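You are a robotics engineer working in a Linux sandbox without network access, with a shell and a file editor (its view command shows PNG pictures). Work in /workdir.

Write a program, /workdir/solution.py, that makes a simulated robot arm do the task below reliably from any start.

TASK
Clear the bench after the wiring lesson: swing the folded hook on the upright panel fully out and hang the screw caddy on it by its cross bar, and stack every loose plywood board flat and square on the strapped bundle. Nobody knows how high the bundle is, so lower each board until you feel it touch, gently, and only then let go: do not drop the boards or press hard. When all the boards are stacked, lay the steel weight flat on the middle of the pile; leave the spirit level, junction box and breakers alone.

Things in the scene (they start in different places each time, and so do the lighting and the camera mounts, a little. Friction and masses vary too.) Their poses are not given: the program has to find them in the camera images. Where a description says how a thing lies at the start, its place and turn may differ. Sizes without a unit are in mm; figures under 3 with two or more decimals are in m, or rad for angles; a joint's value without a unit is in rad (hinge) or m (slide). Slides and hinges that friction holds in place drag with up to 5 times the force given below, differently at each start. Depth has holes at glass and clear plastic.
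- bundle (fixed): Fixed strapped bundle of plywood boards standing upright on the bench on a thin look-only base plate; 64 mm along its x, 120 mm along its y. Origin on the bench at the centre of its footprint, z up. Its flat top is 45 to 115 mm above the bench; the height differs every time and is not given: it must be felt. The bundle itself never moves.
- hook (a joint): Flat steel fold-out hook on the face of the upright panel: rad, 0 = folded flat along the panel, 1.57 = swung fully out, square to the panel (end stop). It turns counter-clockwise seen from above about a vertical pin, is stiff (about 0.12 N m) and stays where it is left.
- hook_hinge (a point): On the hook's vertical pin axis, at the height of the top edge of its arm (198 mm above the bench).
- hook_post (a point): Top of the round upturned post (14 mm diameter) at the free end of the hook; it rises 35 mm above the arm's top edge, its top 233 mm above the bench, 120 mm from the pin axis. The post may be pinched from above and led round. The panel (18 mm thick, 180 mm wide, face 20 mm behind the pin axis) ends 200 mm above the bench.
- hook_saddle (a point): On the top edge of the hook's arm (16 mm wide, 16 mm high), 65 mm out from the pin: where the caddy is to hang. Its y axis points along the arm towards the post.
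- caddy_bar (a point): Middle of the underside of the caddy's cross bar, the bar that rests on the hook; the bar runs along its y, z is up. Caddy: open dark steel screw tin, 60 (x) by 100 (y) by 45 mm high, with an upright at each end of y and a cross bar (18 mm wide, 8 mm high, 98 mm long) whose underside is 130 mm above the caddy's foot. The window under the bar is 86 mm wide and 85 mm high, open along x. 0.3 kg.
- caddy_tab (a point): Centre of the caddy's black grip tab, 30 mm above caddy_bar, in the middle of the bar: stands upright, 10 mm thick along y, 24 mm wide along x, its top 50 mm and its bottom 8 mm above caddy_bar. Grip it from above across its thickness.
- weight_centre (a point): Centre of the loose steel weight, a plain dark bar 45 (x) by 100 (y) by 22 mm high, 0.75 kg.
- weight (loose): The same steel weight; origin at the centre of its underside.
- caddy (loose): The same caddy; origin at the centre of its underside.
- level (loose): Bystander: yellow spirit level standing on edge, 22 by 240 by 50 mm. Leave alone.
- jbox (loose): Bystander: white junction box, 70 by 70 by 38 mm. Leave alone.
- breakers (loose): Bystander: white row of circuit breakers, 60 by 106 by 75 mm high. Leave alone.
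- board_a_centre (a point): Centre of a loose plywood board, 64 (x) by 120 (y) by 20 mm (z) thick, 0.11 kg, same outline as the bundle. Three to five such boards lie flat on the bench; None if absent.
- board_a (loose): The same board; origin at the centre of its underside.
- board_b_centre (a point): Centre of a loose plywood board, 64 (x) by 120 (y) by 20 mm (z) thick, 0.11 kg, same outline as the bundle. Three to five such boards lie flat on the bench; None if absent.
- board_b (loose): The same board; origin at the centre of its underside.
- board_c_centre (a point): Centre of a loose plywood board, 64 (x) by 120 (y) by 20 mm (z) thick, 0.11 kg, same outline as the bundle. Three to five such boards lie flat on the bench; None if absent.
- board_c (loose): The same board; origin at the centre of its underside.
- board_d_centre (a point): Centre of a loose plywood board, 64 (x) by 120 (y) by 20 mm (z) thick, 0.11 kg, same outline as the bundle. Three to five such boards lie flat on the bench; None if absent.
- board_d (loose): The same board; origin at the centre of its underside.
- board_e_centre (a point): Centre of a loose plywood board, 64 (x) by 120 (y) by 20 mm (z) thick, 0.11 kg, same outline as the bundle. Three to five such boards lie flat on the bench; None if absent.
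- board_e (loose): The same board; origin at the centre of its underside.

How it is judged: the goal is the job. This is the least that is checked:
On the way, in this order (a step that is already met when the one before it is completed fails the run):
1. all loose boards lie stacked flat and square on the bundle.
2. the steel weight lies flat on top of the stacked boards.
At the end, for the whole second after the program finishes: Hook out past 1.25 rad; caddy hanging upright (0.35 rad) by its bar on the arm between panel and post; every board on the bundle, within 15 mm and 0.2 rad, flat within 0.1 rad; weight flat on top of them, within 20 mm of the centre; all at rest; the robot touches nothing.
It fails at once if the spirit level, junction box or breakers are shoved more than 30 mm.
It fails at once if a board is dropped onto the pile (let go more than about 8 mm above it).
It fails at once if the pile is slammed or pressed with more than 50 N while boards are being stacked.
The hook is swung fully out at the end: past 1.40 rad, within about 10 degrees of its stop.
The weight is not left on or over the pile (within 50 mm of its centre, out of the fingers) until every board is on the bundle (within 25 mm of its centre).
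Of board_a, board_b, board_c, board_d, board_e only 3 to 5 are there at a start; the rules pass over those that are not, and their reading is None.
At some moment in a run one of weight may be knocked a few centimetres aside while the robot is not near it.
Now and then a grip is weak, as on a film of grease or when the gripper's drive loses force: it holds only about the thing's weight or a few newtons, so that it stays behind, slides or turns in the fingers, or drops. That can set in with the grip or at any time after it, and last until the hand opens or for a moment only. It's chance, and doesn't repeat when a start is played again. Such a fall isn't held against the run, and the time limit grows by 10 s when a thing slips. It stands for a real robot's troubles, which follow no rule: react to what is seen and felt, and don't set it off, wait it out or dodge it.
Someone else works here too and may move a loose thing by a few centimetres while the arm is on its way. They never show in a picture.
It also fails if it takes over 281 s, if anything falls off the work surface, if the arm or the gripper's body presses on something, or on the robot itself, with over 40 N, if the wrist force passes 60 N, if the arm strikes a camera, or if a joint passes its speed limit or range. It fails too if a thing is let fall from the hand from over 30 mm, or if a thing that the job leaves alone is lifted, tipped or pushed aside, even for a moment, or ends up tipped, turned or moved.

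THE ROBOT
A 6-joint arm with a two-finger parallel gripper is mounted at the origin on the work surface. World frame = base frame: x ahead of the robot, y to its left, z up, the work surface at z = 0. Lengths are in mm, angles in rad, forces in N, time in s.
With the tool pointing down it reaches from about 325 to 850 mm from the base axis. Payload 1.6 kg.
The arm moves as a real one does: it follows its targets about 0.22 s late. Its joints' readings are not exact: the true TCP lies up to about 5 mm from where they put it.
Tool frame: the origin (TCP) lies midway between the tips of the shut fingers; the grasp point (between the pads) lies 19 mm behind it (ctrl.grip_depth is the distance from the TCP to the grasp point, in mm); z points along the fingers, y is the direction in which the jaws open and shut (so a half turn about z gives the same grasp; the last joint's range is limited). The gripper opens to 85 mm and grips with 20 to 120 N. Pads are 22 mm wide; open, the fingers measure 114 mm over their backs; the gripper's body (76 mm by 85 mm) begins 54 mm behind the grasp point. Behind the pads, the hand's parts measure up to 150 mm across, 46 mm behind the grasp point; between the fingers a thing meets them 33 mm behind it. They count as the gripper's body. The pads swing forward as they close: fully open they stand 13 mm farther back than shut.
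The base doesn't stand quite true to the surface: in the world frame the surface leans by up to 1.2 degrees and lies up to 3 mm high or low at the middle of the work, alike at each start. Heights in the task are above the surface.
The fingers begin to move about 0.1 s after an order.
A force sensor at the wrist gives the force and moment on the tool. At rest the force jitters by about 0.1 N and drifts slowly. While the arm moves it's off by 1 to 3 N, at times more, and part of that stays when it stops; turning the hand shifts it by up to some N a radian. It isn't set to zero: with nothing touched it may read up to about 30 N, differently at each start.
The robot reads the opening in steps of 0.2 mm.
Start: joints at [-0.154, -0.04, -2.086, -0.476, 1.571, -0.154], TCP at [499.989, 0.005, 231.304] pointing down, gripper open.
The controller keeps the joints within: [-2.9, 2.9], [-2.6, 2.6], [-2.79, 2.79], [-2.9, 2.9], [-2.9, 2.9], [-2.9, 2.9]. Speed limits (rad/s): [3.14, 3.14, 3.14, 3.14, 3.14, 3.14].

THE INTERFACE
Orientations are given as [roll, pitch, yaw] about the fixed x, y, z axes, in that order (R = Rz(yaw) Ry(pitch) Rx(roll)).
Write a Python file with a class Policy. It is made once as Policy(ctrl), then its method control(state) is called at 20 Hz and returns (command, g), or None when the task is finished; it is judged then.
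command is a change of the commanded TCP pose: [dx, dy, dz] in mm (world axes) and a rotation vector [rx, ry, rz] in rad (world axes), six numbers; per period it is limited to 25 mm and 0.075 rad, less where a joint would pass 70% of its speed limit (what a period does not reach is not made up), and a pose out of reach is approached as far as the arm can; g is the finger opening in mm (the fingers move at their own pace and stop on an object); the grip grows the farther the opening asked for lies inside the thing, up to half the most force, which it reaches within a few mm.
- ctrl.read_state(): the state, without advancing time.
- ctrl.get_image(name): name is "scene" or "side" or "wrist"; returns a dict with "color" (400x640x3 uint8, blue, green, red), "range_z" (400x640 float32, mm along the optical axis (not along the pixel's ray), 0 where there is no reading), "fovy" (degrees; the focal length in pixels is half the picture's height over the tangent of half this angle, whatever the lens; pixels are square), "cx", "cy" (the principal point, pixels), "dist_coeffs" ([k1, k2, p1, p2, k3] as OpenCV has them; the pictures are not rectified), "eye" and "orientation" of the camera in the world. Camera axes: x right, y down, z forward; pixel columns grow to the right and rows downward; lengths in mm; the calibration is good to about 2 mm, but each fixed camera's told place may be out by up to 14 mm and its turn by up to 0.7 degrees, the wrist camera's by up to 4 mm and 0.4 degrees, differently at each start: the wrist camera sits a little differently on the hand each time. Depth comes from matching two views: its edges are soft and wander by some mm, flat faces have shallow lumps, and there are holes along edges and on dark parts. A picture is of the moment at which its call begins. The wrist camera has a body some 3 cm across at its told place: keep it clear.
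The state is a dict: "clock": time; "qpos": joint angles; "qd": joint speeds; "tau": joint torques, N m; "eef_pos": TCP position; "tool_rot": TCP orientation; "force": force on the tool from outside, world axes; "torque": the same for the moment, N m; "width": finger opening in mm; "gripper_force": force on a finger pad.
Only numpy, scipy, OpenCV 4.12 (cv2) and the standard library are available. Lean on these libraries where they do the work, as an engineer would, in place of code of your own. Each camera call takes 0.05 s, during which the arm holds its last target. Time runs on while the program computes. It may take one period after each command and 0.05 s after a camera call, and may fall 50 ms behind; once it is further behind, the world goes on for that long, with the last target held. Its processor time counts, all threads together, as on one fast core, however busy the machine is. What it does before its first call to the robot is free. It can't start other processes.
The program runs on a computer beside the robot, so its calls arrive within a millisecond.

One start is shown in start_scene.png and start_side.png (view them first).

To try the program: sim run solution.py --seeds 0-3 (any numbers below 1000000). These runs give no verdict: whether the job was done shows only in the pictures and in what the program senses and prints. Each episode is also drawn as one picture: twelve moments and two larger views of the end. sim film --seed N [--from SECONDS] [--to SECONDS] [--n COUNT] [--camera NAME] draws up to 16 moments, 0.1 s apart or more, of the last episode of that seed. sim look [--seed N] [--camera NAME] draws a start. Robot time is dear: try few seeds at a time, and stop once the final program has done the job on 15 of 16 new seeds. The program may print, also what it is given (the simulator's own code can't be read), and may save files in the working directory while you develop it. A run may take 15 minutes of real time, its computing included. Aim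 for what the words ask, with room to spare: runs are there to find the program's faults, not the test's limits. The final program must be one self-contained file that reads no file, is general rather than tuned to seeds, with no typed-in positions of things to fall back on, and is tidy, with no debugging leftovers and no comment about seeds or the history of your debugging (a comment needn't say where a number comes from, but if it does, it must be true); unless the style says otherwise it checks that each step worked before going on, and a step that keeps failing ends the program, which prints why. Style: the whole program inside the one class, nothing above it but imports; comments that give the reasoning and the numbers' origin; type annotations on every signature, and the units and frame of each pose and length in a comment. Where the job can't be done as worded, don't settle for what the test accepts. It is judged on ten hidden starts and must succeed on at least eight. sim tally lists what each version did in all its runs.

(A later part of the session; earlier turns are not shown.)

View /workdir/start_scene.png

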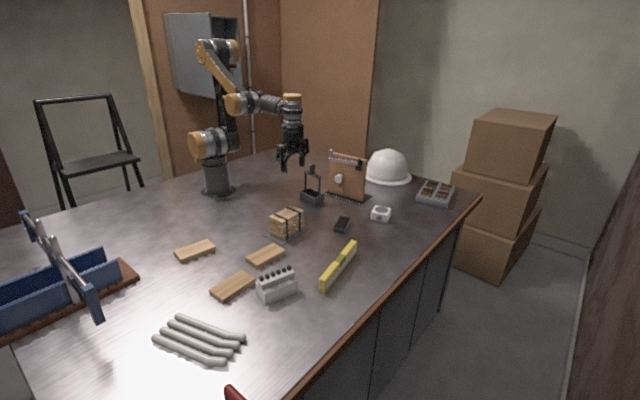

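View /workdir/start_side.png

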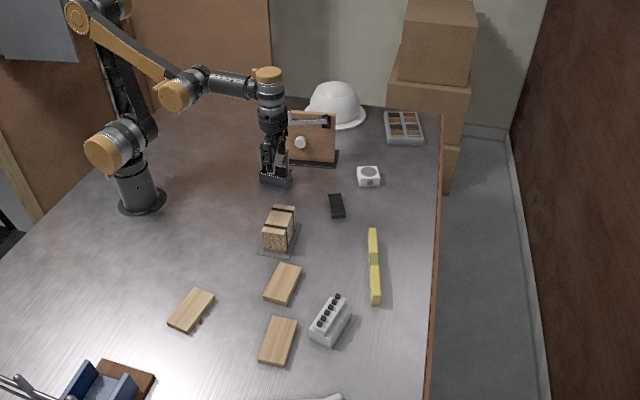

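```bash
cd /workdir; cp solution.py v1.py; cat > mk.py <<'EOF'
old=open('v1.py').read()
def part(a,b): return old[old.index(a):old.index(b)] if b else old[old.index(a):]
head='''from collections.abc import Callable, Generator
from itertools import product
from typing import Any, NamedTuple

import cv2
import numpy as np
from scipy.spatial import cKDTree
from scipy.spatial.transform import Rotation


'''+part('class Policy:','    class Face(NamedTuple)').replace('''        brown: np.ndarray    # has any warm colour, unlike steel
''','''        brown: np.ndarray    # has any warm colour, unlike steel
        eye: np.ndarray      # mm, bench frame: where the camera was
''')+'''    class Slab(NamedTuple):
        """A box-shaped thing, known by its upper face."""
        centre: np.ndarray  # mm, bench frame: middle of that face
        axes: np.ndarray    # bench frame; columns: the face's short side, long side, upward normal
        extent: np.ndarray  # mm, along these axes

    class Hook(NamedTuple):
        pin: np.ndarray  # mm, bench frame, x and y
        folded: float    # rad, bench frame: heading of the arm when folded flat
        angle: float     # rad, swung out from there

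    # Sizes from the task, mm.
    BOARD = (64.0, 120.0, 20.0)
    WEIGHT = (45.0, 100.0, 22.0)
    PANEL_TOP, PANEL_LENGTH = 200.0, 180.0
    PIN_OFF_PANEL = 29.0  # from the panel's middle plane: half of 18 thick, plus 20
    ARM_TOP, POST_TOP, POST_RADIUS, SADDLE_RADIUS = 198.0, 233.0, 120.0, 65.0
    TIN_TOP, BAR_UNDER, BAR_TOP, TAB_TOP = 45.0, 130.0, 138.0, 180.0  # above the caddy's foot
    BAR_LENGTH, TAB_THICKNESS = 98.0, 10.0
    FULL_OPENING = 85.0

    PERIOD = 0.05     # s
    TRAVEL_Z = 285.0  # mm: clears the tallest thing, the tab of the hanging caddy (248)
    TOUCH = 1.8       # N: the force's noise at creeping speed was measured at under 0.6
    CREEP = 6.0       # mm/s: contacts are stiff and the arm lags; at this speed they stay gentle

    def __init__(self, ctrl: Any) -> None:
        self.ctrl = ctrl
        self.state: dict = {}
        self.steps = self._job()

        self.sent_pos = np.zeros(3)          # mm, world frame: commanded TCP position
        self.sent_rot = Rotation.identity()  # world frame: commanded TCP orientation
        self.opening = self.FULL_OPENING     # mm, as ordered
        self.held: float | None = None       # mm: width of the thing in the fingers
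        self.way_back: list[np.ndarray] = []  # poses it has been carried through

        self.bench_rot = Rotation.identity()  # bench frame to world frame
        self.bench_origin = np.zeros(3)       # mm, world frame
        self.eye_shift = np.zeros(3)          # mm, tool frame: the camera's true less told place
        self.rays: np.ndarray | None = None   # camera frame: each pixel's ray, per mm of depth
        self.gain = np.ones(3)                # white balance: blue, green, red

        self.bundle: Policy.Slab | None = None
        self.panel: tuple[np.ndarray, np.ndarray] | None = None  # middle (mm, x and y), direction
        self.pin_along: float | None = None   # mm along the panel, from its middle to the pin
        self.hook_points = np.zeros((0, 3))   # mm: panel, hook and what hangs there, as obstacles
        self.caddy_at: np.ndarray | None = None  # mm, x and y, as last seen
        self.weight: Policy.Slab | None = None   # as last seen
        self.loose: list[Policy.Slab] = []       # boards still to stack, as last seen
        self.unsure = False    # things may have moved since then
        self.board_count = 0
        self.stacked = 0       # boards seen lying square on the bundle
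        self.weighted = False  # the weight has been seen lying square on the pile

'''+part('    def control(','    # ------------------------------------------------------------------ the job')
job='''    # ------------------------------------------------------------------ the job

    def _job(self) -> Steps:
        # The caddy goes first: standing, it is tall and close to the bundle.
        yield from self._persist("survey", self._survey, 2)
        yield from self._persist("bundle", self._feel_bundle, 3)
        yield from self._persist("hook and caddy", self._hook_and_caddy, 6)
        while not (self.weighted and self.stacked >= self.board_count):
            yield from self._persist("stacking", self._stack_next, 6)
        yield from self._persist("last check of the hook", self._hook_and_caddy, 2)
        self._say("done")

    def _persist(self, name: str, step: Callable[[], Steps], tries: int) -> Steps:
        for _ in range(tries):
            try:
                return (yield from step())
            except self.Setback as why:
                self._say(f"{name}: {why}")
            self.unsure = True
            try:
                yield from self._withdraw()
            except self.Setback as why:
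                raise self.Failure(f"{name}: cannot withdraw: {why}") from why
        raise self.Failure(f"{name} went wrong {tries} times")

    def _withdraw(self) -> Steps:
        """Takes whatever is still held back to where it came from, then rises out of the way."""
        if self.held is not None:
            try:
                for pose in self.way_back[:0:-1]:
                    yield from self._move(pose, speed=150.0)
                # It may hang lower in the fingers than it did, so feel for the bench all the way.
                yield from self._creep(self.way_back[0] - [0, 0, 3, 0, 0, 0], 2 * self.CREEP, 3.0)
            except self.Setback:
                if self.held is not None:
                    raise
            yield from self._release()
        yield from self._rise()

    # ------------------------------------------------------------------ survey

    def _survey(self) -> Steps:
        """Finds everything. The arm starts sagged below its target, which its first move cures."""
        self._adopt_reading()
        yield from self._move(self._at_height(380.0), settle=False)
        yield from self._wait(1.0)
        self._adopt_reading()
        self._calibrate_on_fingers(self._look(set_tilt=True))

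        views = yield from self._sweep()
        self.bundle = next((top for view in views for top in self._pile_tops(view)
                            if top.centre[2] < 125 and self._wood_share(view, top) > 0.5), None)
        self.panel = next(filter(None, map(self._find_panel, views)), None)
        if self.bundle is None or self.panel is None:
            raise self.Setback("the bundle or the panel is not seen")
        self._list_things(views)
        if self.caddy_at is None or self.weight is None or self.board_count < 3:
            raise self.Setback("the caddy, the weight or a board is not seen")
        self._say(f"{self.board_count} boards to stack")

    def _sweep(self) -> Steps:
        """Returns three overlapping views that together cover the arm's reach ahead of it."""
        self.opening = self.FULL_OPENING
        views = []
        headings = (-0.6, 0.0, 0.6)
        for heading in headings if self._pose()[1] < 100 else headings[::-1]:
            yield from self._travel(np.r_[570.0 * self._unit(heading), 450.0, 0.0, 0.0, heading])
            views.append(self._look())
        return views

    def _list_things(self, views: list[View]) -> None:
        """Notes where the loose things are."""
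        self.loose = self._distinct([slab for view in views for slab in self._boards(view)])
        self.board_count = min(max(self.board_count, self.stacked + len(self.loose)), 5)
        self.weight = next((slab for view in views for slab in self._weights(view)), self.weight)
        self.caddy_at = next((bar[0] for bar in map(self._find_bar, views) if bar), self.caddy_at)
        self.unsure = False

'''+part('    def _calibrate_on_fingers','    def _feel_bundle')+'''    def _feel_bundle(self) -> Steps:
        """Measures the bundle from close by, then feels its top with the shut fingertips.

        The touch also shows the camera's mounting error along the fingers.
        """
        self.opening = self.FULL_OPENING
        yield from self._travel(self._over_pile(self.bundle.centre[2] + 110))
        top = self._nearest(self._pile_tops(self._look()), self.bundle.centre, 30.0)
        if top is None:
            raise self.Setback("its top is not seen")
        self.bundle, height = top, top.centre[2]
        self.opening = 0.0
        yield from self._move(self._over_pile(height + 9))
        if not (yield from self._creep(self._over_pile(height - 7), self.CREEP, self.TOUCH)):
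            raise self.Setback("no touch where its top was seen")
        error = self._pose()[2] - height
        if abs(error) > 7:
            raise self.Setback(f"a touch {error:.0f} mm from where its top was seen")
        self.eye_shift[2] -= error
        self.bench_origin[2] += error
        self._say(f"the bundle is {height:.0f} mm high")
        yield from self._rise()

    # ------------------------------------------------------------------ hook and caddy

    def _hook_and_caddy(self) -> Steps:
        """Does whichever of the two is not seen to be done. The hook's stop is at 1.57 rad."""
        hook, view = yield from self._see_hook()
        if hook.angle < 1.5:
            yield from self._swing_hook(hook)
            hook, view = yield from self._see_hook()
            if hook.angle < 1.5:
                raise self.Setback(f"the hook stands at only {hook.angle:.2f} rad")
        if not self._caddy_hangs(view, hook):
            if self.unsure:
                self._list_things((yield from self._sweep()))
            yield from self._pick_caddy(hook)
            yield from self._hang_caddy(hook)
            hook, view = yield from self._see_hook()
            if hook.angle < 1.5 or not self._caddy_hangs(view, hook):
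                raise self.Setback("the caddy is not seen hanging on the opened hook")
        self._say(f"the hook is out at {hook.angle:.2f} rad and the caddy hangs on it")

    def _see_hook(self) -> Steps:
        """Looks at the hook from where no finger hides its post; returns the hook and the view."""
        middle, along = self.panel
        out = np.array([-along[1], along[0]])
        out *= -np.sign(out @ middle)  # the hook is on the robot's side
        folded = np.array([out[1], -out[0]])  # it opens counter-clockwise from here to `out`
        place = middle + 100 * out - 30 * folded
        self.opening = self.FULL_OPENING
        yield from self._travel(np.r_[place, 360.0, 0.0, 0.0, self._unwrap(place, self._heading(-out))])
        view = self._look()
        panel = self._find_panel(view)
        if panel is None:
            raise self.Setback("the panel is not seen")
        middle, along = self.panel = panel
        folded = along * np.sign(along @ folded)
        out = np.array([-folded[1], folded[0]])
        post = self._find_post(view, middle, 190.0) - middle
        swung = post @ out - self.PIN_OFF_PANEL
        if self.pin_along is None:  # well conditioned only now, while the hook is still folded
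            self.pin_along = post @ folded - np.sqrt(max(self.POST_RADIUS ** 2 - swung ** 2, 0.0))
        pin = middle + self.pin_along * folded + self.PIN_OFF_PANEL * out
        tall = view.points[view.scene & (view.points[..., 2] > 60)]
        self.hook_points = tall[np.linalg.norm(tall[:, :2] - pin, axis=1) < 135]
        return self.Hook(pin, self._heading(folded), self._heading([post @ folded - self.pin_along, swung])), view

    def _swing_hook(self, hook: Hook) -> Steps:
        """Leads the post round between nearly shut jaws, on to the end stop.

        The jaws leave the 14 mm post 3 mm of play, so it can slide along the pads, and an arc
        placed a little wrongly does not strain the hinge.
        """
        z = self.PANEL_TOP + 11  # fingertips clear of the panel, 22 mm of post between the pads
        pin, half_way_yaw = hook.pin, self._yaw_for(hook.pin, hook.folded + np.pi / 4)

        def on_arc(angle: float) -> np.ndarray:
            """The pose at the post with the hook swung out by angle rad."""
            place = pin + self.POST_RADIUS * self._unit(hook.folded + angle)
            return np.r_[place, z, 0.0, 0.0, half_way_yaw + angle - np.pi / 4]

        start = on_arc(hook.angle)
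        self.opening = 45.0
        yield from self._travel(start + [0, 0, 45, 0, 0, 0])
        pin = pin + self._find_post(self._look(), start, 15.0) - start[:2]
        yield from self._move(on_arc(hook.angle), speed=60.0, limit=8.0)
        yield from self._set_opening(17.0)
        sweep = max(1.5 - hook.angle, 0.0)
        # The hinge drags with at most 5 N at the post (5 x 0.12 N m over 120 mm).
        yield from self._follow(lambda s: on_arc(hook.angle + s * sweep), 0.5 + 2.6 * sweep, 18.0)
        yield from self._creep(on_arc(1.65), self.CREEP, 7.0)
        yield from self._set_opening(40.0)

    def _pick_caddy(self, hook: Hook) -> Steps:
        """Grips the standing caddy by its tab."""
        self.opening = self.FULL_OPENING
        yaw = self._yaw_for(self.caddy_at, hook.folded + hook.angle)
        for _ in range(3):
            yield from self._travel(np.r_[self.caddy_at, 320.0, 0.0, 0.0, yaw])
            view = self._look()
            bar = self._find_bar(view)
            if bar is None:
                raise self.Setback("the caddy is not seen standing")
            self.caddy_at, along = bar
            others = self._obstacles(view, self.caddy_at)
            others = others[(others[:, 2] > self.TAB_TOP + 8) | (np.linalg.norm(others[:, :2] - self.caddy_at, axis=1) > 65)]
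            # Fingertips 9 mm above the bar: the pads cover the upper 33 mm of the tab.
            grasps = [np.r_[self.caddy_at, self.BAR_TOP + 9, 0.0, 0.0,
                            self._unwrap(self.caddy_at, self._heading(along) + turn)] for turn in (np.pi / 2, -np.pi / 2)]
            pose, room = max(((pose, self._room(others, pose, self.FULL_OPENING)) for pose in grasps),
                             key=lambda grasp: min(grasp[1], 12.0) - abs(grasp[0][5] - yaw))
            self._say(f"DEV caddy room {room:.0f} {pose.round(2)} pin {hook.pin.round()}")
            if room < 2:
                raise self.Setback("no room for the hand round the caddy")
            # A last look with the fingers just above the tab: it may have been moved meanwhile.
            yield from self._travel(np.r_[pose[:2], self.TAB_TOP + 12, pose[3:]])
            bar = self._find_bar(self._look())
            if bar is not None and np.linalg.norm(bar[0] - self.caddy_at) < 8:
                yield from self._move(np.r_[bar[0], pose[2:]], speed=70.0, limit=8.0)
                yield from self._grip(self.TAB_THICKNESS)
                return
            self._say("the caddy has been moved")
        raise self.Setback("the caddy does not stay where it is seen")

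    def _hang_caddy(self, hook: Hook) -> Steps:
        """Threads the held caddy's window over the post and lowers it until the bar meets the arm."""
        arm = self._unit(hook.folded + hook.angle)
        yaw = self._yaw_for(hook.pin, hook.folded + hook.angle)
        bar_z = self.POST_TOP + 17  # the 51 mm of arm and post then pass through the middle of the window
        clear = self.POST_RADIUS + 60  # half the tin (30), half the post (7), and room

        yield from self._carry(self._commanded() + [0, 0, 20, 0, 0, 0], 100.0)
        above_bar = self._height_over_bar(self._look())
        offset = self._commanded()[:2] - hook.pin
        if offset @ arm < clear and abs(offset @ [-arm[1], arm[0]]) < 90:  # it would rise into the hook
            yield from self._carry(self._commanded() + np.r_[(clear - offset @ arm) * arm, 0, 0, 0, 0], 100.0)
        yield from self._carry(self._at_height(bar_z + above_bar), 250.0, settle=False)
        if offset @ arm < clear:
            yield from self._carry(self._commanded() + np.r_[max(clear - (self._commanded()[:2] - hook.pin) @ arm, 0) * arm, 0, 0, 0, 0], 250.0, settle=False)
        yield from self._carry(np.r_[hook.pin + clear * arm, bar_z + above_bar, 0.0, 0.0, yaw], 250.0)

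        view = self._look()
        post = self._find_post(view, hook.pin + self.POST_RADIUS * arm, 20.0)
        saddle = post - (self.POST_RADIUS - self.SADDLE_RADIUS) * arm
        yield from self._carry(self._at_height(bar_z + self._height_over_bar(view)), 100.0, settle=False)
        yield from self._carry(np.r_[saddle, self._commanded()[2:]], 130.0)
        yield from self._lower(lambda: np.r_[saddle, self.ARM_TOP + self._height_over_bar(self._look()), 0.0, 0.0, yaw])

    def _height_over_bar(self, view: View) -> float:
        """mm from the TCP down to the underside of the held caddy's bar, seen beside the fingers."""
        x, y, z = np.moveaxis(view.in_tool, -1, 0)
        top = z[view.valid & (abs(x) < 18) & (abs(y) > 22) & (abs(y) < 40) & (z > -2) & (z < 45)]
        # 42 mm of tab stand above the bar: at least 15 of them are to be between the pads.
        if len(top) < 100 or np.median(top) > 27:
            raise self.Setback("the caddy has slid down in the fingers")
        return float(np.median(top)) + self.BAR_TOP - self.BAR_UNDER

    def _caddy_hangs(self, view: View, hook: Hook) -> bool:
        """Whether the tab stands over the arm, and the tin under the tab, at the heights of a hanging caddy."""
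        lift = self.ARM_TOP - self.BAR_UNDER
        arm = self._unit(hook.folded + hook.angle)
        rim = view.points[view.scene & ~view.brown & (abs(view.points[..., 2] - lift - self.TIN_TOP) < 10)]
        for tab in self._small_tops(view, lift + self.TAB_TOP, 35.0):
            along, across = (tab - hook.pin) @ np.array([arm, [-arm[1], arm[0]]]).T
            if 15 < along < self.POST_RADIUS - 10 and abs(across) < 20:
                return np.count_nonzero(np.linalg.norm(rim[:, :2] - tab, axis=1) < 70) > 30
        return False

    # ------------------------------------------------------------------ boards and weight

    def _stack_next(self) -> Steps:
        """Adds the next thing to the pile: a board or, once none is seen to be left, the weight."""
        if self.unsure:
            yield from self._inspect_pile()
        if self.unsure or not self.loose:
            self._list_things((yield from self._sweep()))
        if self.weighted and self.stacked >= self.board_count:
            return
        if self.loose:
            if self._on_pile(self.weight) or self._pile_will_block(self.weight.centre, self.stacked + 1):
                yield from self._park_weight()
            # Nearest first: beside a tall pile there would be no room for the hand.
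            self.loose.sort(key=lambda slab: np.linalg.norm((slab.centre - self.bundle.centre)[:2]))
            yield from self._pick(self.loose.pop(0), self.BOARD, self._boards)
            size, wanted = self.BOARD, (self.stacked + 1, False)
        elif self.stacked >= self.board_count:
            yield from self._pick(self.weight, self.WEIGHT, self._weights)
            size, wanted = self.WEIGHT, (self.stacked, True)
        else:
            raise self.Setback(f"{self.board_count - self.stacked} of the boards cannot be found")
        yield from self._place(size, self._over_pile(self._pile_height(self.stacked)))
        yield from self._inspect_pile()
        if (self.stacked, self.weighted) != wanted:
            raise self.Setback("it does not lie square on the pile")
        self._say("the weight lies on the pile" if self.weighted else f"board {self.stacked} lies on the pile")

    def _pile_height(self, boards: int) -> float:
        """mm above the bench, with so many boards on the bundle."""
        return self.bundle.centre[2] + boards * self.BOARD[2]

    def _over_pile(self, z: float) -> np.ndarray:
        """Pose over the middle of the bundle, z mm above the bench, jaws across its width."""
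        place = self.bundle.centre[:2]
        return np.r_[place, z, 0.0, 0.0, self._yaw_for(place, self._heading(self.bundle.axes[:, 1]))]

    def _on_pile(self, slab: Slab) -> bool:
        offset = slab.centre - self.bundle.centre
        return bool(np.linalg.norm(offset[:2]) < 65 and offset[2] > -5)

    def _lies_square(self, slab: Slab) -> bool:
        """Flat and in line with the bundle, to about half of what the task allows."""
        return bool(slab.extent[2] < slab.extent[0] and self._tilt(slab) < 0.06
                    and np.linalg.norm((slab.centre - self.bundle.centre)[:2]) < 8
                    and abs(slab.axes[:, 0] @ self.bundle.axes[:, 1]) < 0.1)

    def _inspect_pile(self) -> Steps:
        """Counts the boards on the pile from its height. A crooked top one counts as still loose."""
        self.opening = self.FULL_OPENING
        above = self._over_pile(self._pile_height(self.stacked) + 135)
        if np.linalg.norm(self._commanded()[:2] - above[:2]) < 40:
            yield from self._move(self._at_height(above[2]), settle=False)
            yield from self._move(above)
        else:
            yield from self._travel(above)
        view = self._look()
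        weight = self._nearest(list(filter(self._on_pile, self._weights(view))), above, 65.0)
        top = weight or max(filter(self._on_pile, self._pile_tops(view) + self._boards(view)),
                            key=lambda slab: slab.centre[2], default=None)
        if top is None:
            raise self.Setback("the top of the pile is not recognised")
        below = round((top.centre[2] - top.extent[2] - self.bundle.centre[2]) / self.BOARD[2])
        self.weight = weight or self.weight
        self.weighted = weight is not None and self._lies_square(weight)
        self.stacked = max(below + (weight is None and self._lies_square(top)), 0)
        self._say(f"DEV pile {(top.centre - self.bundle.centre).round(1)} {top.axes[:, 0] @ self.bundle.axes[:, 1]:.3f} tilt {self._tilt(top):.3f}")

    def _pile_will_block(self, place: np.ndarray, boards: int) -> bool:
        """Whether a pile of so many boards stands in the arm's way to the bench at place (mm).

        The margin allows for the thing lying there being knocked a few centimetres aside.
        """
        return self._arm_room(self._pile_points(boards), np.r_[place[:2], 0.0]) < 50

    def _park_weight(self) -> Steps:
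        """Moves the weight to the nearest free spot that the arm can reach past the finished pile."""
        views = yield from self._sweep()
        self._list_things(views)
        points = np.vstack([view.points[::2, ::2][view.scene[::2, ::2]] for view in views])
        things, bench = cKDTree(points[points[:, 2] > 10, :2]), cKDTree(points[abs(points[:, 2]) < 3, :2])
        spots = np.array([radius * self._unit(heading) for radius, heading
                          in product(np.arange(400, 700, 20), np.arange(-0.8, 0.8, 0.04))])
        # 95 mm holds the open hand (75 to each side); the fifth nearest point is no stray pixel.
        free = (things.query(spots, k=5)[0][:, -1] > 95) & (bench.query(spots)[0] < 10)
        spots = [spot for spot in spots[free] if not self._pile_will_block(spot, self.board_count)]
        if not spots:
            raise self.Setback("no free spot for the weight, which the pile is about to block")
        spot = min(spots, key=lambda spot: np.linalg.norm(spot - self.weight.centre[:2]))
        yield from self._pick(self.weight, self.WEIGHT, self._weights)
        yield from self._place(self.WEIGHT, np.r_[spot, 0.0, 0.0, 0.0, self._commanded()[5]])
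        yield from self._rise(settle=True)
        parked = self._nearest(self._weights(self._look()), spot, 20.0)
        if parked is None:
            raise self.Setback("the weight is not seen where it was put")
        self.weight, self.weighted = parked, False
        self._say(f"moved the weight to where the pile will not block the arm DEV {spot.round()}")

    def _pick(self, slab: Slab, size: tuple, finder: Callable[[View], list[Slab]]) -> Steps:
        """Grips a slab (size in mm) across its width, looking afresh at each stage of the approach."""
        for _ in range(5):
            self.opening = self.FULL_OPENING
            place = slab.centre[:2]
            yaw = self._yaw_for(place, self._heading(slab.axes[:, 1]))
            yield from self._travel(np.r_[place, max(self.TRAVEL_Z, slab.centre[2] + 110), 0.0, 0.0, yaw])
            view = self._look()
            slab = self._nearest(finder(view), place, 110.0)
            if slab is None:
                raise self.Setback("it is no longer near where it was seen")
            others = self._others(view, slab)
            grasp = self._plan_grasp(others, slab, size)
            if grasp is None:
                slab = yield from self._shove(others, slab)
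                continue
            pose, opening = grasp
            up = np.r_[slab.axes[:, 2], 0.0, 0.0, 0.0]
            yield from self._travel(pose + 70 * up)
            close = self._nearest(finder(self._look()), slab.centre, 8.0)
            if close is not None and abs(close.axes[:, 0] @ slab.axes[:, 1]) < 0.08:
                pose[:3] += close.centre - slab.centre
                self.opening = opening
                # Stop with the fingertips some 8 mm above it for a last look.
                yield from self._move(pose + (size[2] + self._pad_setback(size[0]) - self._pad_setback(opening) + 4) * up, speed=150.0)
                view = self._look()
                if self._still_there(view, close) and self._room(self._others(view, close), pose, opening) > 0:
                    yield from self._move(pose, speed=25.0, limit=6.0)
                    yield from self._grip(size[0])
                    return
            self._say("things have been moved: looking again")
        raise self.Setback("found no way to grip it")

    def _plan_grasp(self, others: np.ndarray, slab: Slab, size: tuple) -> tuple[np.ndarray, float] | None:
        """The pose and opening (mm) that keep the hand best clear of other points (mm), if any does."""
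        if slab.extent[2] != size[2] or self._tilt(slab) > 0.6:
            return None  # it stands on an edge, or leans steeply
        normal, now, best, best_score = slab.axes[:, 2], self._commanded()[5], None, -np.inf
        # The pads' tips end 4 mm short of its underside: less deep only if the bench is in the way.
        for sign, slide, short, opening in product((1, -1), (0, 12, -12, 25, -25), (4, 10), (self.FULL_OPENING, size[0] + 12)):
            x_axis = sign * slab.axes[:, 1]
            tcp = slab.centre + slide * slab.axes[:, 1] - (size[2] - short + self._pad_setback(size[0])) * normal
            roll, pitch, yaw = Rotation.from_matrix(np.column_stack([x_axis, np.cross(normal, x_axis), normal])).as_euler("xyz")
            pose = np.r_[tcp, roll, pitch, self._unwrap(tcp, yaw)]
            lowest = tcp[2] + self._pad_setback(opening) * normal[2] - abs(slab.axes[2, :2]) @ [opening / 2 + 15, 11]
            if lowest < 1 or abs(self._last_joint(tcp, pose[5])) > 2.7:
                continue
            room = self._room(others, pose, opening)
            score = (min(room, 10.0) - 0.15 * abs(slide) - short - 3.0 * (opening < self.FULL_OPENING)
                     - 0.5 * abs(pose[5] - now))
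            if room > 2 and score > best_score:
                best, best_score = (pose, opening), score
                dev = room
        if best: self._say(f"DEV room {dev:.0f} {best[0].round(2)} {best[1]}")
        return best

    def _shove(self, others: np.ndarray, slab: Slab) -> Steps:
        """Pushes a slab that cannot be gripped into the open with the shut fingers.

        They push near its top, so that one standing on an edge topples flat. Returns about where
        it has gone.
        """
        corners = self._corners(slab)
        middle, top = corners.mean(axis=0), corners[:, 2].max()
        standing = np.ptp(corners[:, 2]) > 40
        z, travel = max(top - (25 if standing else 14), 5.0), 60.0 if standing else 110.0
        thin = slab.axes[:2, np.argmin(slab.extent)]
        in_way = others[others[:, 2] > corners[:, 2].min() + 8]
        best, best_score = None, -np.inf
        side = slab.axes[:, np.argmin(abs(slab.axes[2]))]  # its most level edge
        for turn, aside, flip in product(np.arange(12) * np.pi / 6, (0, 14, -14), (1, -1)):
            heading = self._heading(side) + turn
            axes = np.array([self._unit(heading), self._unit(heading + np.pi / 2)])
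            own, rest = (corners[:, :2] - middle[:2]) @ axes.T, (in_way[:, :2] - middle[:2]) @ axes.T
            reach = own[:, 0].max() + travel + (top if standing else 0.0)
            ahead = (rest[:, 0] > 0) & (rest[:, 0] < reach + 10) & (abs(rest[:, 1]) < own[:, 1].max() - 3)
            behind = own[:, 0].min() - 22  # half the shut fingers' thickness (15), and room
            start, end = (middle[:2] + np.array([along, aside]) @ axes for along in (behind, behind + 7 + travel))
            yaw = self._unwrap(start, heading + flip * np.pi / 2)
            goal = middle[:2] + travel * axes[0]
            if (np.count_nonzero(ahead) > 10 or abs(self._last_joint(start, yaw)) > 2.6
                    or not all(360 < np.linalg.norm(place) < 800 for place in (start, goal))):
                continue
            poses = [np.r_[place, z, 0.0, 0.0, yaw] for place in np.linspace(start, end, 5)]
            room = min(self._room(others, pose, 0.0) for pose in poses)
            space = np.linalg.norm(in_way[:, :2] - goal, axis=1).min(initial=130.0)
            score = min(room, 10.0) + 0.2 * space - 0.3 * abs(aside) + 30 * standing * abs(thin @ axes[0])
            if room > 2 and score > best_score:
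                best, best_score = (poses[0], poses[-1], goal), score
        if best is None:
            raise self.Setback("it can be neither gripped nor pushed clear")
        start, end, goal = best
        self._say(f"it cannot be gripped as it lies: pushing it clear DEV {slab.centre.round()} {slab.extent} {self._tilt(slab):.2f} {start.round(1)} {end.round()}")
        self.opening = 0.0
        yield from self._travel(start + [0, 0, 25, 0, 0, 0])
        yield from self._move(start, speed=25.0, limit=6.0)
        yield from self._creep(end, 20.0, 10.0)  # sliding even the weight takes under its own 7.4 N
        yield from self._move(self._commanded() + 0.1 * (start - end))
        yield from self._rise()
        return slab._replace(centre=np.r_[goal, slab.extent.min()])

'''+part('    def _slab_in_hand','    def _place(')+'''    def _place(self, size: tuple, target: np.ndarray) -> Steps:
        """Carries the held slab over and sets it down with its underside's middle at a pose."""

        def seat() -> np.ndarray:
            """The pose that puts it there, as it is now seen to sit in the fingers."""
            middle, pitch = self._slab_in_hand(size)
            # With under 6 mm of its side between the pads, or turned far, it has to be taken anew.
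            if abs(pitch) > 0.25 or middle[2] > size[2] - 6 - self._pad_setback(size[0]):
                for pose in self.way_back:  # so that it goes back level
                    pose[4] = np.clip(pitch, -0.5, 0.5)
                raise self.Setback("it has slid or turned in the fingers")
            pose = np.r_[target[:4], pitch, target[5]]
            pose[:3] -= self._rotation(pose).apply(middle)
            return pose

        start = self._commanded()
        # Just over the pile and the tallest bystander (75 mm): should it slip, it falls no farther.
        z = max(start[2] + 25, self._pile_height(self.stacked) + 25, 95.0)
        if np.linalg.norm(start[3:5]) > 0.05:  # it was leaning: level it only when clear
            yield from self._carry(self._at_height(z + 30), 250.0, settle=False)
        yield from self._carry(np.r_[start[:2], z, 0.0, 0.0, start[5]], 250.0)
        pose = seat()
        yield from self._carry(np.r_[pose[:2], pose[2] - target[2] + z, pose[3:]], 300.0)
        yield from self._lower(seat)

    def _lower(self, seat: Callable[[], np.ndarray]) -> Steps:
        """Lowers the held thing until it is both felt and seen to rest, and only then lets go.

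        seat() takes a picture and returns the pose at which the thing should touch.
        """
        for gap, speed in ((18, 120.0), (6, 25.0)):  # mm, mm/s; it may be sliding, so look in between
            pose = seat() + [0, 0, gap, 0, 0, 0]
            if pose[2] < self._commanded()[2] - 4:
                yield from self._move(pose, speed=speed, limit=6.0)
        pose = seat()
        for _ in range(3):
            felt = yield from self._creep(pose - [0, 0, 4, 0, 0, 0], self.CREEP, self.TOUCH)
            pose = seat()
            self._say(f"DEV felt {felt} gap {self._pose()[2] - pose[2]:.1f}")
            if felt and self._pose()[2] - pose[2] < 3:
                yield from self._release()
                return
        raise self.Setback("no touch is felt where it should rest")

    # ------------------------------------------------------------------ room for the hand

    def _pile_points(self, boards: int) -> np.ndarray:
        """Points (mm) on the outline of the pile with so many boards, every 10 mm of its height."""
        outline = np.array([(x, y, 0.0) for x, y in product(np.linspace(-0.5, 0.5, 9), np.linspace(-0.5, 0.5, 17))
                            if max(abs(x), abs(y)) == 0.5]) * self.BOARD @ self.bundle.axes.T
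        return np.vstack([outline + np.r_[self.bundle.centre[:2], z] for z in np.arange(self._pile_height(boards), 0, -10)])

    def _obstacles(self, view: View, place: np.ndarray) -> np.ndarray:
        """Points (mm) standing up from the bench round a place, with tall things that may be out of view."""
        points = view.points[::2, ::2][view.scene[::2, ::2]]
        points = np.vstack([points[points[:, 2] > 7], self._pile_points(self.stacked), self.hook_points[::2]])
        return points[np.linalg.norm(points[:, :2] - place[:2], axis=1) < 300]

    def _others(self, view: View, slab: Slab) -> np.ndarray:
        """The obstacles (mm) round a slab, without the slab itself and its soft edges."""
        points = self._obstacles(view, slab.centre)
        local = (points - slab.centre) @ slab.axes + [0, 0, slab.extent[2] / 2]
        return points[np.any(abs(local) > slab.extent / 2 + 5, axis=1)]

    def _room(self, points: np.ndarray, pose: np.ndarray, opening: float) -> float:
        """Sideways gap (mm) between points (mm) and the hand and wrist coming down to a pose."""
        x, y, z = self._rotation(pose).inv().apply(points - pose[:3]).T
        half = opening / 2
        hand = ((-12, 12, half, half + 15, self._pad_setback(opening) - 3),  # a finger
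                (-20, 20, -1e3, 75, 45),    # knuckles
                (-38, 38, -1e3, 43, 70),    # body
                (0, 100, -1e3, 30, 117))    # camera
        return min(self._gap(x, abs(y), -z, hand), self._arm_room(points, pose))

    def _arm_room(self, points: np.ndarray, pose: np.ndarray) -> float:
        """Sideways gap (mm) between points (mm) and the low link behind the hand at a pose.

        Measured in the fixed cameras' depth pictures: the link reaches 205 mm back towards the
        base, to a joint housing that juts out to the right and hangs 192 mm above the TCP.
        """
        ahead = self._unit(self._first_joint(pose))
        x, y = ((points[:, :2] - pose[:2]) @ np.array([ahead, [-ahead[1], ahead[0]]]).T).T
        return self._gap(x, y, points[:, 2] - pose[2], ((-170, 30, -28, 28, 195), (-245, -165, -130, 35, 182)))

    @staticmethod
    def _gap(x: np.ndarray, y: np.ndarray, up: np.ndarray, boxes: tuple) -> float:
        """Gap (mm) from points to boxes (x from, to, y from, to, underside) that they reach up to."""
        gaps = np.full(len(x), 99.0)
        for x0, x1, y0, y1, under in boxes:
            outside = np.maximum(np.maximum(x0 - x, x - x1), np.maximum(y0 - y, y - y1))
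            gaps = np.where(up > under, np.minimum(gaps, outside), gaps)
        return float(np.partition(gaps, 2)[2]) if len(gaps) > 2 else 99.0  # two may be stray pixels

'''+part('    @classmethod\n    def _pad_setback','    def _slab_in_hand')
look=part('    # ------------------------------------------------------------------ seeing','    def _patches')
look=look.replace('''        hue, saturation, value = cv2.split(cv2.cvtColor(cv2.blur(image["color"], (3, 3)), cv2.COLOR_BGR2HSV))
        brown = (hue < 25) & (saturation > 45) & (value > 25)
        return self.View(points, in_tool, valid, scene, brown & (hue >= 12), brown)
''','''            bench = image["color"][scene & (abs(points[..., 2]) < 2)].mean(axis=0)
            self.gain = bench.min() / bench  # the bench is grey, so its tint is the light's

        # Measured, in OpenCV's units: plywood has hue 20 and saturation 55, the panel 13 and 90.
        colour = cv2.transform(cv2.blur(image["color"], (3, 3)), np.diag(self.gain))
        hue, saturation, value = cv2.split(cv2.cvtColor(colour, cv2.COLOR_BGR2HSV))
        brown = (hue < 28) & (saturation > 25) & (value > 35)
        eye = tcp + (self.bench_rot.inv() * tool).apply(eye)
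        return self.View(points, in_tool, valid, scene, brown & (hue > 14), brown, eye)
''').replace("/ normal[2]\n\n            bench","/ normal[2]\n            bench")
see=part('    def _patches','    def _faces')+'''    def _slabs(self, view: View, mask: np.ndarray, size: tuple, may_touch: bool = False) -> list[Slab]:
        """Slabs of a size (mm) among the masked points, whichever face is up and however they lean."""
        slabs = []
        for window, rest in self._regions(mask, 150):
            points = view.points[window]
            for _ in range(4):  # a heap of things shows several planes
                if np.count_nonzero(rest) < 150:
                    break
                normal, offset = self._fit_plane(points[rest], 2.0)
                on = rest & (abs(points @ normal - offset) < 3.0)
                rest = rest & ~on
                if normal[2] < 0.6:
                    continue  # a side wall
                basis = Rotation.align_vectors([normal], [[0, 0, 1]])[0].as_matrix()
                for inner, part in self._regions(on, 150):
                    flat = (points[inner][part] @ basis[:, :2]).astype(np.float32)
                    middle, sides, degrees = cv2.minAreaRect(flat)
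                    turn, sides = np.radians(degrees) + np.pi / 2 * (sides[0] > sides[1]), np.sort(sides)
                    if may_touch and np.any(sides > np.add(size[:2], 9)) and sides[1] < 3 * size[1]:
                        middle, turn, sides = self._carve(flat, size)
                    axes = basis @ Rotation.from_euler("z", turn).as_matrix()
                    for order in ([0, 1, 2], [2, 1, 0], [2, 0, 1]):  # flat, on edge, on end
                        slab = self.Slab(basis @ [*middle, offset], axes, np.array(size)[order])
                        # Soft edges blur the sides by some mm; nothing can reach into the bench.
                        if (np.all(abs(sides - slab.extent[:2]) < 9) and self._corners(slab)[:, 2].min() > -9
                                and 250 < np.linalg.norm(slab.centre[:2]) < 880):
                            slabs.append(slab)
        return self._distinct(slabs)

    @staticmethod
    def _carve(flat: np.ndarray, size: tuple) -> tuple[np.ndarray, float, np.ndarray]:
        """Finds one slab in the joint face (points in its plane, mm) of several that touch.

        Returns middle (mm), turn (rad) and sides (mm; zero if none fits) of the rectangle that is
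        filled and has the most free space round it.
        """
        cell, best, best_score = 2.0, (np.zeros(2), 0.0, np.zeros(2)), -np.inf
        inner, outer = (tuple(int((side + margin) / cell) | 1 for side in size[:2]) for margin in (-4, 12))
        for turn in np.radians(np.arange(0, 180, 2)):
            axes = Rotation.from_euler("z", turn).as_matrix()[:2, :2]
            origin = (flat @ axes).min(axis=0) - 20
            column, row = np.round((flat @ axes - origin) / cell).astype(int).T
            grid = np.zeros((row.max() + 11, column.max() + 11), np.float32)
            grid[row, column] = 1
            grid = cv2.morphologyEx(grid, cv2.MORPH_CLOSE, np.ones((3, 3), np.uint8))
            filled, around = (cv2.boxFilter(grid, -1, box, normalize=False, borderType=cv2.BORDER_CONSTANT)
                              for box in (inner, outer))
            score = np.where(filled > 0.95 * np.prod(inner), filled - 0.5 * (around - filled), -np.inf)
            _, peak, _, where = cv2.minMaxLoc(score)
            if peak > max(best_score, 0.0):
                best, best_score = (axes @ (origin + cell * np.array(where)), turn, np.array(size[:2])), peak
        return best

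    @staticmethod
    def _corners(slab: Slab) -> np.ndarray:
        """mm, bench frame."""
        return slab.centre + np.array(list(product((-0.5, 0.5), (-0.5, 0.5), (-1, 0)))) * slab.extent @ slab.axes.T

    @staticmethod
    def _tilt(slab: Slab) -> float:
        """rad, of its upper face from level."""
        return float(np.arccos(min(slab.axes[2, 2], 1.0)))

    def _distinct(self, slabs: list[Slab]) -> list[Slab]:
        """Each thing once, by its most level face, though seen by two faces or in two views."""
        kept, middles = [], []
        for slab in sorted(slabs, key=self._tilt):
            middle = self._corners(slab).mean(axis=0)
            if all(np.linalg.norm(middle - other) > 28 for other in middles):
                kept.append(slab)
                middles.append(middle)
        return kept

    @staticmethod
    def _nearest(slabs: list[Slab], place: np.ndarray, within: float) -> Slab | None:
        """The slab nearest in x and y to a place (mm), if any is within so many mm."""
        near = [slab for slab in slabs if np.linalg.norm(slab.centre[:2] - place[:2]) < within]
        return min(near, key=lambda slab: np.linalg.norm(slab.centre[:2] - place[:2]), default=None)

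    @staticmethod
    def _wood_share(view: View, slab: Slab) -> float:
        local = abs((view.points[::2, ::2] - slab.centre) @ slab.axes)
        on = view.valid[::2, ::2] & np.all(local < np.r_[slab.extent[:2] / 2, 3.0], axis=-1)
        return float(view.wood[::2, ::2][on].mean()) if on.any() else 0.0

    @staticmethod
    def _still_there(view: View, slab: Slab) -> bool:
        """False if the camera sees past where the slab's face should be. Fingers may hide part of it."""
        eye = (view.eye - slab.centre) @ slab.axes
        seen = (view.points[view.scene] - slab.centre) @ slab.axes
        past = seen[seen[:, 2] < -10]
        crossing = eye + (past - eye) * (eye[2] / (eye[2] - past[:, 2:]))
        return np.count_nonzero(np.all(abs(crossing[:, :2]) < slab.extent[:2] / 2 - 5, axis=1)) < 60

    def _pile_tops(self, view: View) -> list[Slab]:
        """Level faces the size of a board, at least as high as the lowest bundle; straps and all."""
        slabs = self._slabs(view, view.scene & (view.points[..., 2] > 35), self.BOARD)
        return [slab for slab in slabs if slab.extent[2] == self.BOARD[2] and self._tilt(slab) < 0.1]

    def _boards(self, view: View) -> list[Slab]:
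        """The boards that are not yet part of the pile."""
        local = abs((view.points - self.bundle.centre.astype(np.float32)) @ self.bundle.axes[:, :2].astype(np.float32))
        z = view.points[..., 2]
        pile = np.all(local < np.array(self.BOARD[:2]) / 2 + 2, axis=-1) & (z < self._pile_height(self.stacked) + 6)
        slabs = self._slabs(view, view.scene & view.wood & (z > 6) & ~pile, self.BOARD, may_touch=True)
        return [slab for slab in slabs if slab.centre[2] < 135 or self._on_pile(slab)]

    def _weights(self, view: View) -> list[Slab]:
        """Grey slabs of the weight's size: flat on the bench or, where it can tumble, by the pile."""
        slabs = self._slabs(view, view.scene & ~view.brown & (view.points[..., 2] > 6), self.WEIGHT)
        return [slab for slab in slabs if abs(slab.centre[2] - self.WEIGHT[2]) < 5 and self._tilt(slab) < 0.15
                or np.linalg.norm((slab.centre - self.bundle.centre)[:2]) < 150]

'''+part('    def _strip','    def _find_bar')+'''    def _small_tops(self, view: View, height: float, most: float) -> list[np.ndarray]:
        """Middles (mm, x and y) of steel patches at a height (mm) that are under `most` mm across."""
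        patches = self._patches(view, view.scene & ~view.brown & (abs(view.points[..., 2] - height) < 4), 12)
        return [points[:, :2].mean(axis=0) for points in patches if np.ptp(points[:, :2], axis=0).max() < most]

    def _find_post(self, view: View, place: np.ndarray, within: float) -> np.ndarray:
        """Middle (mm, x and y) of the post's top, within so many mm of a place (mm)."""
        higher = view.points[view.scene & (view.points[..., 2] > self.POST_TOP + 8)]
        for top in self._small_tops(view, self.POST_TOP, 22.0):
            # The side of the hanging caddy's tab also passes this height, but goes on upwards.
            if (np.linalg.norm(top - place[:2]) < within
                    and np.count_nonzero(np.linalg.norm(higher[:, :2] - top, axis=1) < 12) < 5):
                return top
        raise self.Setback("the hook's post is not seen")

    def _find_bar(self, view: View) -> tuple[np.ndarray, np.ndarray] | None:
        """Middle (mm, x and y) and direction of the standing caddy's cross bar, under its tab."""
        at_bar = view.points[view.scene & ~view.brown & (abs(view.points[..., 2] - self.BAR_TOP) < 3)]
        for tab in self._small_tops(view, self.TAB_TOP, 35.0):
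            points = at_bar[np.linalg.norm(at_bar[:, :2] - tab, axis=1) < 62]
            if len(points) > 60:
                middle, along, (length, width) = self._strip(points)
                if abs(length - self.BAR_LENGTH) < 14 and width < 28:
                    return middle, along
        return None

'''
mv=part('    # ------------------------------------------------------------------ moving',None)
mv=mv.replace(mv[mv.index('    @staticmethod\n    def _last_joint'):mv.index('    def _unwrap')],'''    @staticmethod
    def _heading(direction: np.ndarray) -> float:
        """rad, of a direction's x and y."""
        return float(np.arctan2(direction[1], direction[0]))

    def _first_joint(self, place: np.ndarray) -> float:
        """rad, with the tool down at a place (mm). By the start pose, it hangs 77 mm left of the arm's plane."""
        return self._heading(place) - float(np.arcsin(77.0 / np.linalg.norm(place[:2])))

    def _last_joint(self, place: np.ndarray, yaw: float) -> float:
        """rad, with the tool down at a place (mm) and a yaw; its range ends at 2.9."""
        return self._first_joint(place) - yaw

''')
mv=mv.replace('''    def _at_height(''','''    def _adopt_reading(self) -> None:
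        """Takes the arm, at rest, to be where it has been told to be."""
        self.sent_pos = np.array(self.state["eef_pos"], float)
        self.sent_rot = Rotation.from_euler("xyz", self.state["tool_rot"])

    def _at_height(''')
mv=mv.replace('''    def _travel(''','''    def _carry(self, goal: np.ndarray, speed: float, settle: bool = True) -> Steps:
        """Moves the held thing to a pose at up to speed mm/s, and remembers the way back."""
        yield from self._move(goal, speed, 12.0, settle)
        self.way_back.append(goal.copy())

    def _rise(self, settle: bool = False) -> Steps:
        """Goes straight up to travelling height."""
        if self._commanded()[2] < self.TRAVEL_Z - 2:
            yield from self._move(self._at_height(self.TRAVEL_Z), limit=25.0, settle=settle)

    def _travel(''').replace('''        if self._commanded()[2] < self.TRAVEL_Z - 2:
            yield from self._move(self._at_height(self.TRAVEL_Z), settle=False)
        if goal''','''        yield from self._rise()
        if goal''').replace('''                here = self._pose()
                yield from self._tick(here)
''','''                yield from self._tick(self._pose())
''').replace("        self.held = width\n","        self.held, self.way_back = width, [self._commanded()]\n")
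open('solution.py','w').write(head+job+look+see+mv)
EOF
python3 mk.py; wc -l solution.py; time sh dev.sh 3-6
```

```text
1081 solution.py
seed 3: stopped at 125.99 s: the program stopped with an error, or used up its computing time (125.99 s, 0.09 s of it while the program computed)
  peaks (forces smoothed over 0.04 s; joint_speed as a share of its limit): {'wrist_N': 19.86, 'joint_speed': 0.53}; upsets: ['board_a was moved 25 mm at 10.1 s', 'weight knocked at 39.0 s']
  printed:
    Exception ignored in: <_io.BufferedWriter name='d/r_22443719.pkl'>
    Traceback (most recent call last):
      File "/workdir/dev.py", line 1100, in control
        n='d/r_%d.pkl'%(_tm.time()*100%1e8); _pk.dump((s.ctrl.ims,s.log),open(n,'wb')); print('saved',n); return None
    OSError: [Errno 27] File too large
    Traceback (most recent call last):
      File "/workdir/dev.py", line 1100, in control
        n='d/r_%d.pkl'%(_tm.time()*100%1e8); _pk.dump((s.ctrl.ims,s.log),open(n,'wb')); print('saved',n); return None
                                             ~~~~~~~~^^^^^^^^^^^^^^^^^^^^^^^^^^^^^^^^^
    OSError: [Errno 27] File too large
       7.6 s  3 boards to stack
      14.4 s  the bundle is 51 mm high
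      34.3 s  DEV caddy room 99 [393.38 182.5  147.     0.     0.     1.52] pin [590. 340.]
      47.5 s  DEV felt True gap -0.7
      49.6 s  the hook is out at 1.56 rad and the caddy hangs on it
      51.5 s  DEV room 45 [636.39 -27.54  -2.43   0.    -0.     1.81] 85.0
      62.8 s  DEV felt True gap -0.4
      64.5 s  DEV pile [-0.1  0.8 20.1] -0.000 tilt 0.003
      64.5 s  board 1 lies on the pile
      66.5 s  DEV room 64 [ 410.84 -204.43   -2.44    0.      0.      1.79] 85.0
      77.4 s  DEV felt True gap -1.2
      79.1 s  DEV pile [-0.4  0.9 39.9] -0.017 tilt 0.002
      79.1 s  board 2 lies on the pile
      81.1 s  DEV room 83 [ 573.27 -211.27   -2.57   -0.     -0.      1.68] 85.0
      92.6 s  DEV felt True gap -2.1
      94.4 s  DEV pile [-0.1  0.8 59.7] -0.000 tilt 0.003
      94.4 s  board 3 lies on the pile
     103.8 s  DEV room 34 [ 6.4321e+02  1.4418e+02  1.1000e+00 -1.0000e-02  0.0000e+00 -1.5800e+00] 85.0
     119.2 s  DEV felt True gap 1.0
     120.9 s  DEV pile [ 0.7  0.9 81.6] 0.005 tilt 0.001
     120.9 s  the weight lies on the pile
     125.9 s  the hook is out at 1.56 rad and the caddy hangs on it
     125.9 s  done
seed 4: stopped at 161.42 s: the program stopped with an error, or used up its computing time (161.42 s, 0.42 s of it while the program computed)
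  peaks (forces smoothed over 0.04 s; joint_speed as a share of its limit): {'wrist_N': 17.29, 'joint_speed': 0.48}
  printed:
    Exception ignored in: <_io.BufferedWriter name='d/r_22445959.pkl'>
    Traceback (most recent call last):
      File "/workdir/dev.py", line 1100, in control
        n='d/r_%d.pkl'%(_tm.time()*100%1e8); _pk.dump((s.ctrl.ims,s.log),open(n,'wb')); print('saved',n); return None
    OSError: [Errno 27] File too large
    Traceback (most recent call last):
      File "/workdir/dev.py", line 1100, in control
        n='d/r_%d.pkl'%(_tm.time()*100%1e8); _pk.dump((s.ctrl.ims,s.log),open(n,'wb')); print('saved',n); return None
                                             ~~~~~~~~^^^^^^^^^^^^^^^^^^^^^^^^^^^^^^^^^
    OSError: [Errno 27] File too large
       7.5 s  3 boards to stack
      13.2 s  the bundle is 87 mm high
      30.8 s  DEV caddy room 84 [487.28 166.49 147.     0.     0.     1.66] pin [541. 419.]
      35.2 s  hook and caddy: the caddy has slid down in the fingers
      48.8 s  DEV caddy room 81 [488.06 166.28 147.     0.     0.    -1.48] pin [541. 419.]
      55.3 s  hook and caddy: the hook's post is not seen
      74.9 s  DEV caddy room 83 [489.58 166.57 147.     0.     0.    -1.47] pin [541. 419.]
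      81.4 s  hook and caddy: the hook's post is not seen
     101.0 s  DEV caddy room 82 [491.1  167.25 147.     0.     0.    -1.48] pin [541. 419.]
     107.4 s  hook and caddy: the hook's post is not seen
     127.0 s  DEV caddy room 83 [491.79 166.83 147.     0.     0.    -1.47] pin [541. 419.]
     131.5 s  hook and caddy: the caddy has slid down in the fingers
     148.4 s  DEV caddy room 82 [492.11 166.67 147.     0.     0.    -1.46] pin [541. 419.]
     154.8 s  hook and caddy: the hook's post is not seen
     161.4 s  giving up: hook and caddy went wrong 6 times
seed 5: stopped at 237.03 s: the program stopped with an error, or used up its computing time (237.03 s, 1.73 s of it while the program computed)
  peaks (forces smoothed over 0.04 s; joint_speed as a share of its limit): {'wrist_N': 38.85, 'joint_speed': 0.57}; upsets: ['weight knocked at 22.8 s']
  printed:
    Exception ignored in: <_io.BufferedWriter name='d/r_22451542.pkl'>
    Traceback (most recent call last):
      File "/workdir/dev.py", line 1100, in control
        n='d/r_%d.pkl'%(_tm.time()*100%1e8); _pk.dump((s.ctrl.ims,s.log),open(n,'wb')); print('saved',n); return None
    OSError: [Errno 27] File too large
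    Traceback (most recent call last):
      File "/workdir/dev.py", line 1100, in control
        n='d/r_%d.pkl'%(_tm.time()*100%1e8); _pk.dump((s.ctrl.ims,s.log),open(n,'wb')); print('saved',n); return None
                                             ~~~~~~~~^^^^^^^^^^^^^^^^^^^^^^^^^^^^^^^^^
    OSError: [Errno 27] File too large
       7.5 s  5 boards to stack
      12.3 s  bundle: a touch 8 mm from where its top was seen
      17.4 s  the bundle is 119 mm high
      41.1 s  DEV caddy room 37 [471.17 165.42 147.     0.     0.    -1.16] pin [573. 386.]
      54.0 s  DEV felt True gap -0.9
      59.6 s  the hook is out at 1.56 rad and the caddy hangs on it
      62.2 s  DEV room 63 [ 444.3  -149.76   -2.58   -0.     -0.     -1.74] 85.0
      77.5 s  DEV felt True gap -0.4
      79.3 s  DEV pile [ 0.5  0.3 20.1] -0.000 tilt 0.002
      79.3 s  board 1 lies on the pile
      81.0 s  DEV room 39 [682.37 -29.12  -2.61   0.     0.    -1.59] 85.0
      92.1 s  DEV felt True gap -0.2
      93.9 s  DEV pile [-0.2 -0.3 39.9] 0.016 tilt 0.001
      93.9 s  board 2 lies on the pile
      95.5 s  DEV room 70 [ 602.02 -175.28   -2.5    -0.      0.     -1.69] 85.0
     107.0 s  DEV felt True gap -0.5
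     108.7 s  DEV pile [ 0.4  0.  60.1] 0.014 tilt 0.002
     108.7 s  board 3 lies on the pile
     116.8 s  DEV room 95 [734.54 136.83   1.1   -0.    -0.     1.37] 85.0
     122.2 s  stacking: bumped into something with 13 N
     126.2 s  DEV pile [ 0.2  0.9 60. ] 0.020 tilt 0.001
     140.5 s  DEV room 94 [734.61 136.08   1.25  -0.     0.    -1.78] 85.0
     145.8 s  stacking: bumped into something with 13 N
     149.8 s  DEV pile [ 0.3  0.3 60. ] 0.009 tilt 0.002
     163.0 s  DEV room 94 [734.19 136.46   1.04  -0.     0.    -1.78] 85.0
     168.4 s  stacking: bumped into something with 13 N
     172.3 s  DEV pile [ 0.4  0.1 60. ] 0.021 tilt 0.004
     185.6 s  DEV room 93 [ 7.3331e+02  1.3699e+02  1.2500e+00 -1.0000e-02  0.0000e+00 -1.7900e+00] 85.0
     190.9 s  stacking: it slipped out of the fingers
     193.6 s  DEV pile [ 0.2 -0.  60. ] 0.005 tilt 0.002
     206.9 s  DEV room 94 [731.22 136.8    1.23  -0.    -0.    -1.78] 85.0
     212.2 s  stacking: bumped into something with 14 N
     216.2 s  DEV pile [ 0.6  0.8 60.1] 0.020 tilt 0.003
     229.4 s  DEV room 95 [730.64 135.46   1.21   0.     0.    -1.79] 85.0
     234.7 s  stacking: bumped into something with 13 N
     237.0 s  giving up: stacking went wrong 6 times
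seed 6: stopped at 224.06 s: the program stopped with an error, or used up its computing time (224.06 s, 0.16 s of it while the program computed)
  peaks (forces smoothed over 0.04 s; joint_speed as a share of its limit): {'wrist_N': 18.76, 'joint_speed': 0.53}; upsets: ['weight knocked at 8.6 s']
  printed:
    Exception ignored in: <_io.BufferedWriter name='d/r_22450590.pkl'>
    Traceback (most recent call last):
      File "/workdir/dev.py", line 1100, in control
        n='d/r_%d.pkl'%(_tm.time()*100%1e8); _pk.dump((s.ctrl.ims,s.log),open(n,'wb')); print('saved',n); return None
    OSError: [Errno 27] File too large
    Traceback (most recent call last):
      File "/workdir/dev.py", line 1100, in control
        n='d/r_%d.pkl'%(_tm.time()*100%1e8); _pk.dump((s.ctrl.ims,s.log),open(n,'wb')); print('saved',n); return None
                                             ~~~~~~~~^^^^^^^^^^^^^^^^^^^^^^^^^^^^^^^^^
    OSError: [Errno 27] File too large
       7.6 s  3 boards to stack
      14.1 s  the bundle is 114 mm high
      34.2 s  DEV caddy room 99 [391.76 181.14 147.     0.     0.     1.83] pin [560. 449.]
      47.0 s  DEV felt True gap -0.2
      49.1 s  the hook is out at 1.56 rad and the caddy hangs on it
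      51.4 s  DEV room 10 [651.41 -17.87  -2.4    0.    -0.     1.58] 85.0
      56.8 s  stacking: it slipped out of the fingers
      59.4 s  DEV pile [ 0.6  0.6 -0.1] -0.003 tilt 0.002
      69.3 s  DEV room 7 [648.03 -17.74  -2.45   0.     0.     1.57] 85.0
      80.2 s  DEV felt True gap -0.7
      82.0 s  DEV pile [-0.2  0.6 20.1] 0.001 tilt 0.001
      82.0 s  board 1 lies on the pile
      83.7 s  DEV room 35 [ 443.26 -169.1    -2.63   -0.     -0.      1.49] 85.0
      95.0 s  DEV felt True gap -1.3
      96.8 s  DEV pile [-0.1  0.3 40. ] 0.005 tilt 0.001
      96.8 s  board 2 lies on the pile
     101.3 s  DEV room 99 [ 457.   -322.31   -2.52    0.      0.     -1.4 ] 85.0
     113.8 s  DEV felt True gap -2.2
     115.6 s  DEV pile [ 1.3  0.2 60.1] -0.008 tilt 0.002
     115.6 s  board 3 lies on the pile
     123.2 s  DEV room 58 [657.14 192.86   1.22   0.     0.     1.51] 85.0
     128.6 s  stacking: it slipped out of the fingers
     131.1 s  DEV pile [-0.5  0.2 60. ] -0.006 tilt 0.001
     139.8 s  DEV room 53 [651.9  192.77   1.19   0.    -0.     1.51] 85.0
     145.2 s  stacking: bumped into something with 13 N
     148.9 s  DEV pile [-0.5  0.3 60. ] 0.011 tilt 0.002
     157.6 s  DEV room 51 [651.09 192.69   1.23  -0.     0.     1.52] 85.0
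     163.0 s  stacking: bumped into something with 13 N
     166.6 s  DEV pile [-0.3 -0.1 59.9] 0.006 tilt 0.001
     175.4 s  DEV room 52 [651.18 193.15   1.2   -0.    -0.     1.51] 85.0
     180.9 s  stacking: bumped into something with 12 N
     184.5 s  DEV pile [ 0.1  0.  59.9] 0.003 tilt 0.002
     193.2 s  DEV room 49 [648.69 192.49   1.2   -0.     0.     1.52] 85.0
     199.1 s  stacking: bumped into something with 12 N
     207.6 s  DEV pile [ 0.1  0.7 59.9] -0.002 tilt 0.001
     216.4 s  DEV room 50 [648.77 193.03   1.17  -0.    -0.     1.52] 85.0
     221.8 s  stacking: bumped into something with 13 N
     224.1 s  giving up: stacking went wrong 6 times
seed 3 drawn, picture: /workdir/pics/film_8_3.png
seed 4 drawn, picture: /workdir/pics/film_8_4.png
seed 5 drawn, picture: /workdir/pics/film_8_5.png
seed 6 drawn, picture: /workdir/pics/film_8_6.png
4 run

real	2m52.664s
user	0m0.021s
sys	0m0.010s
```

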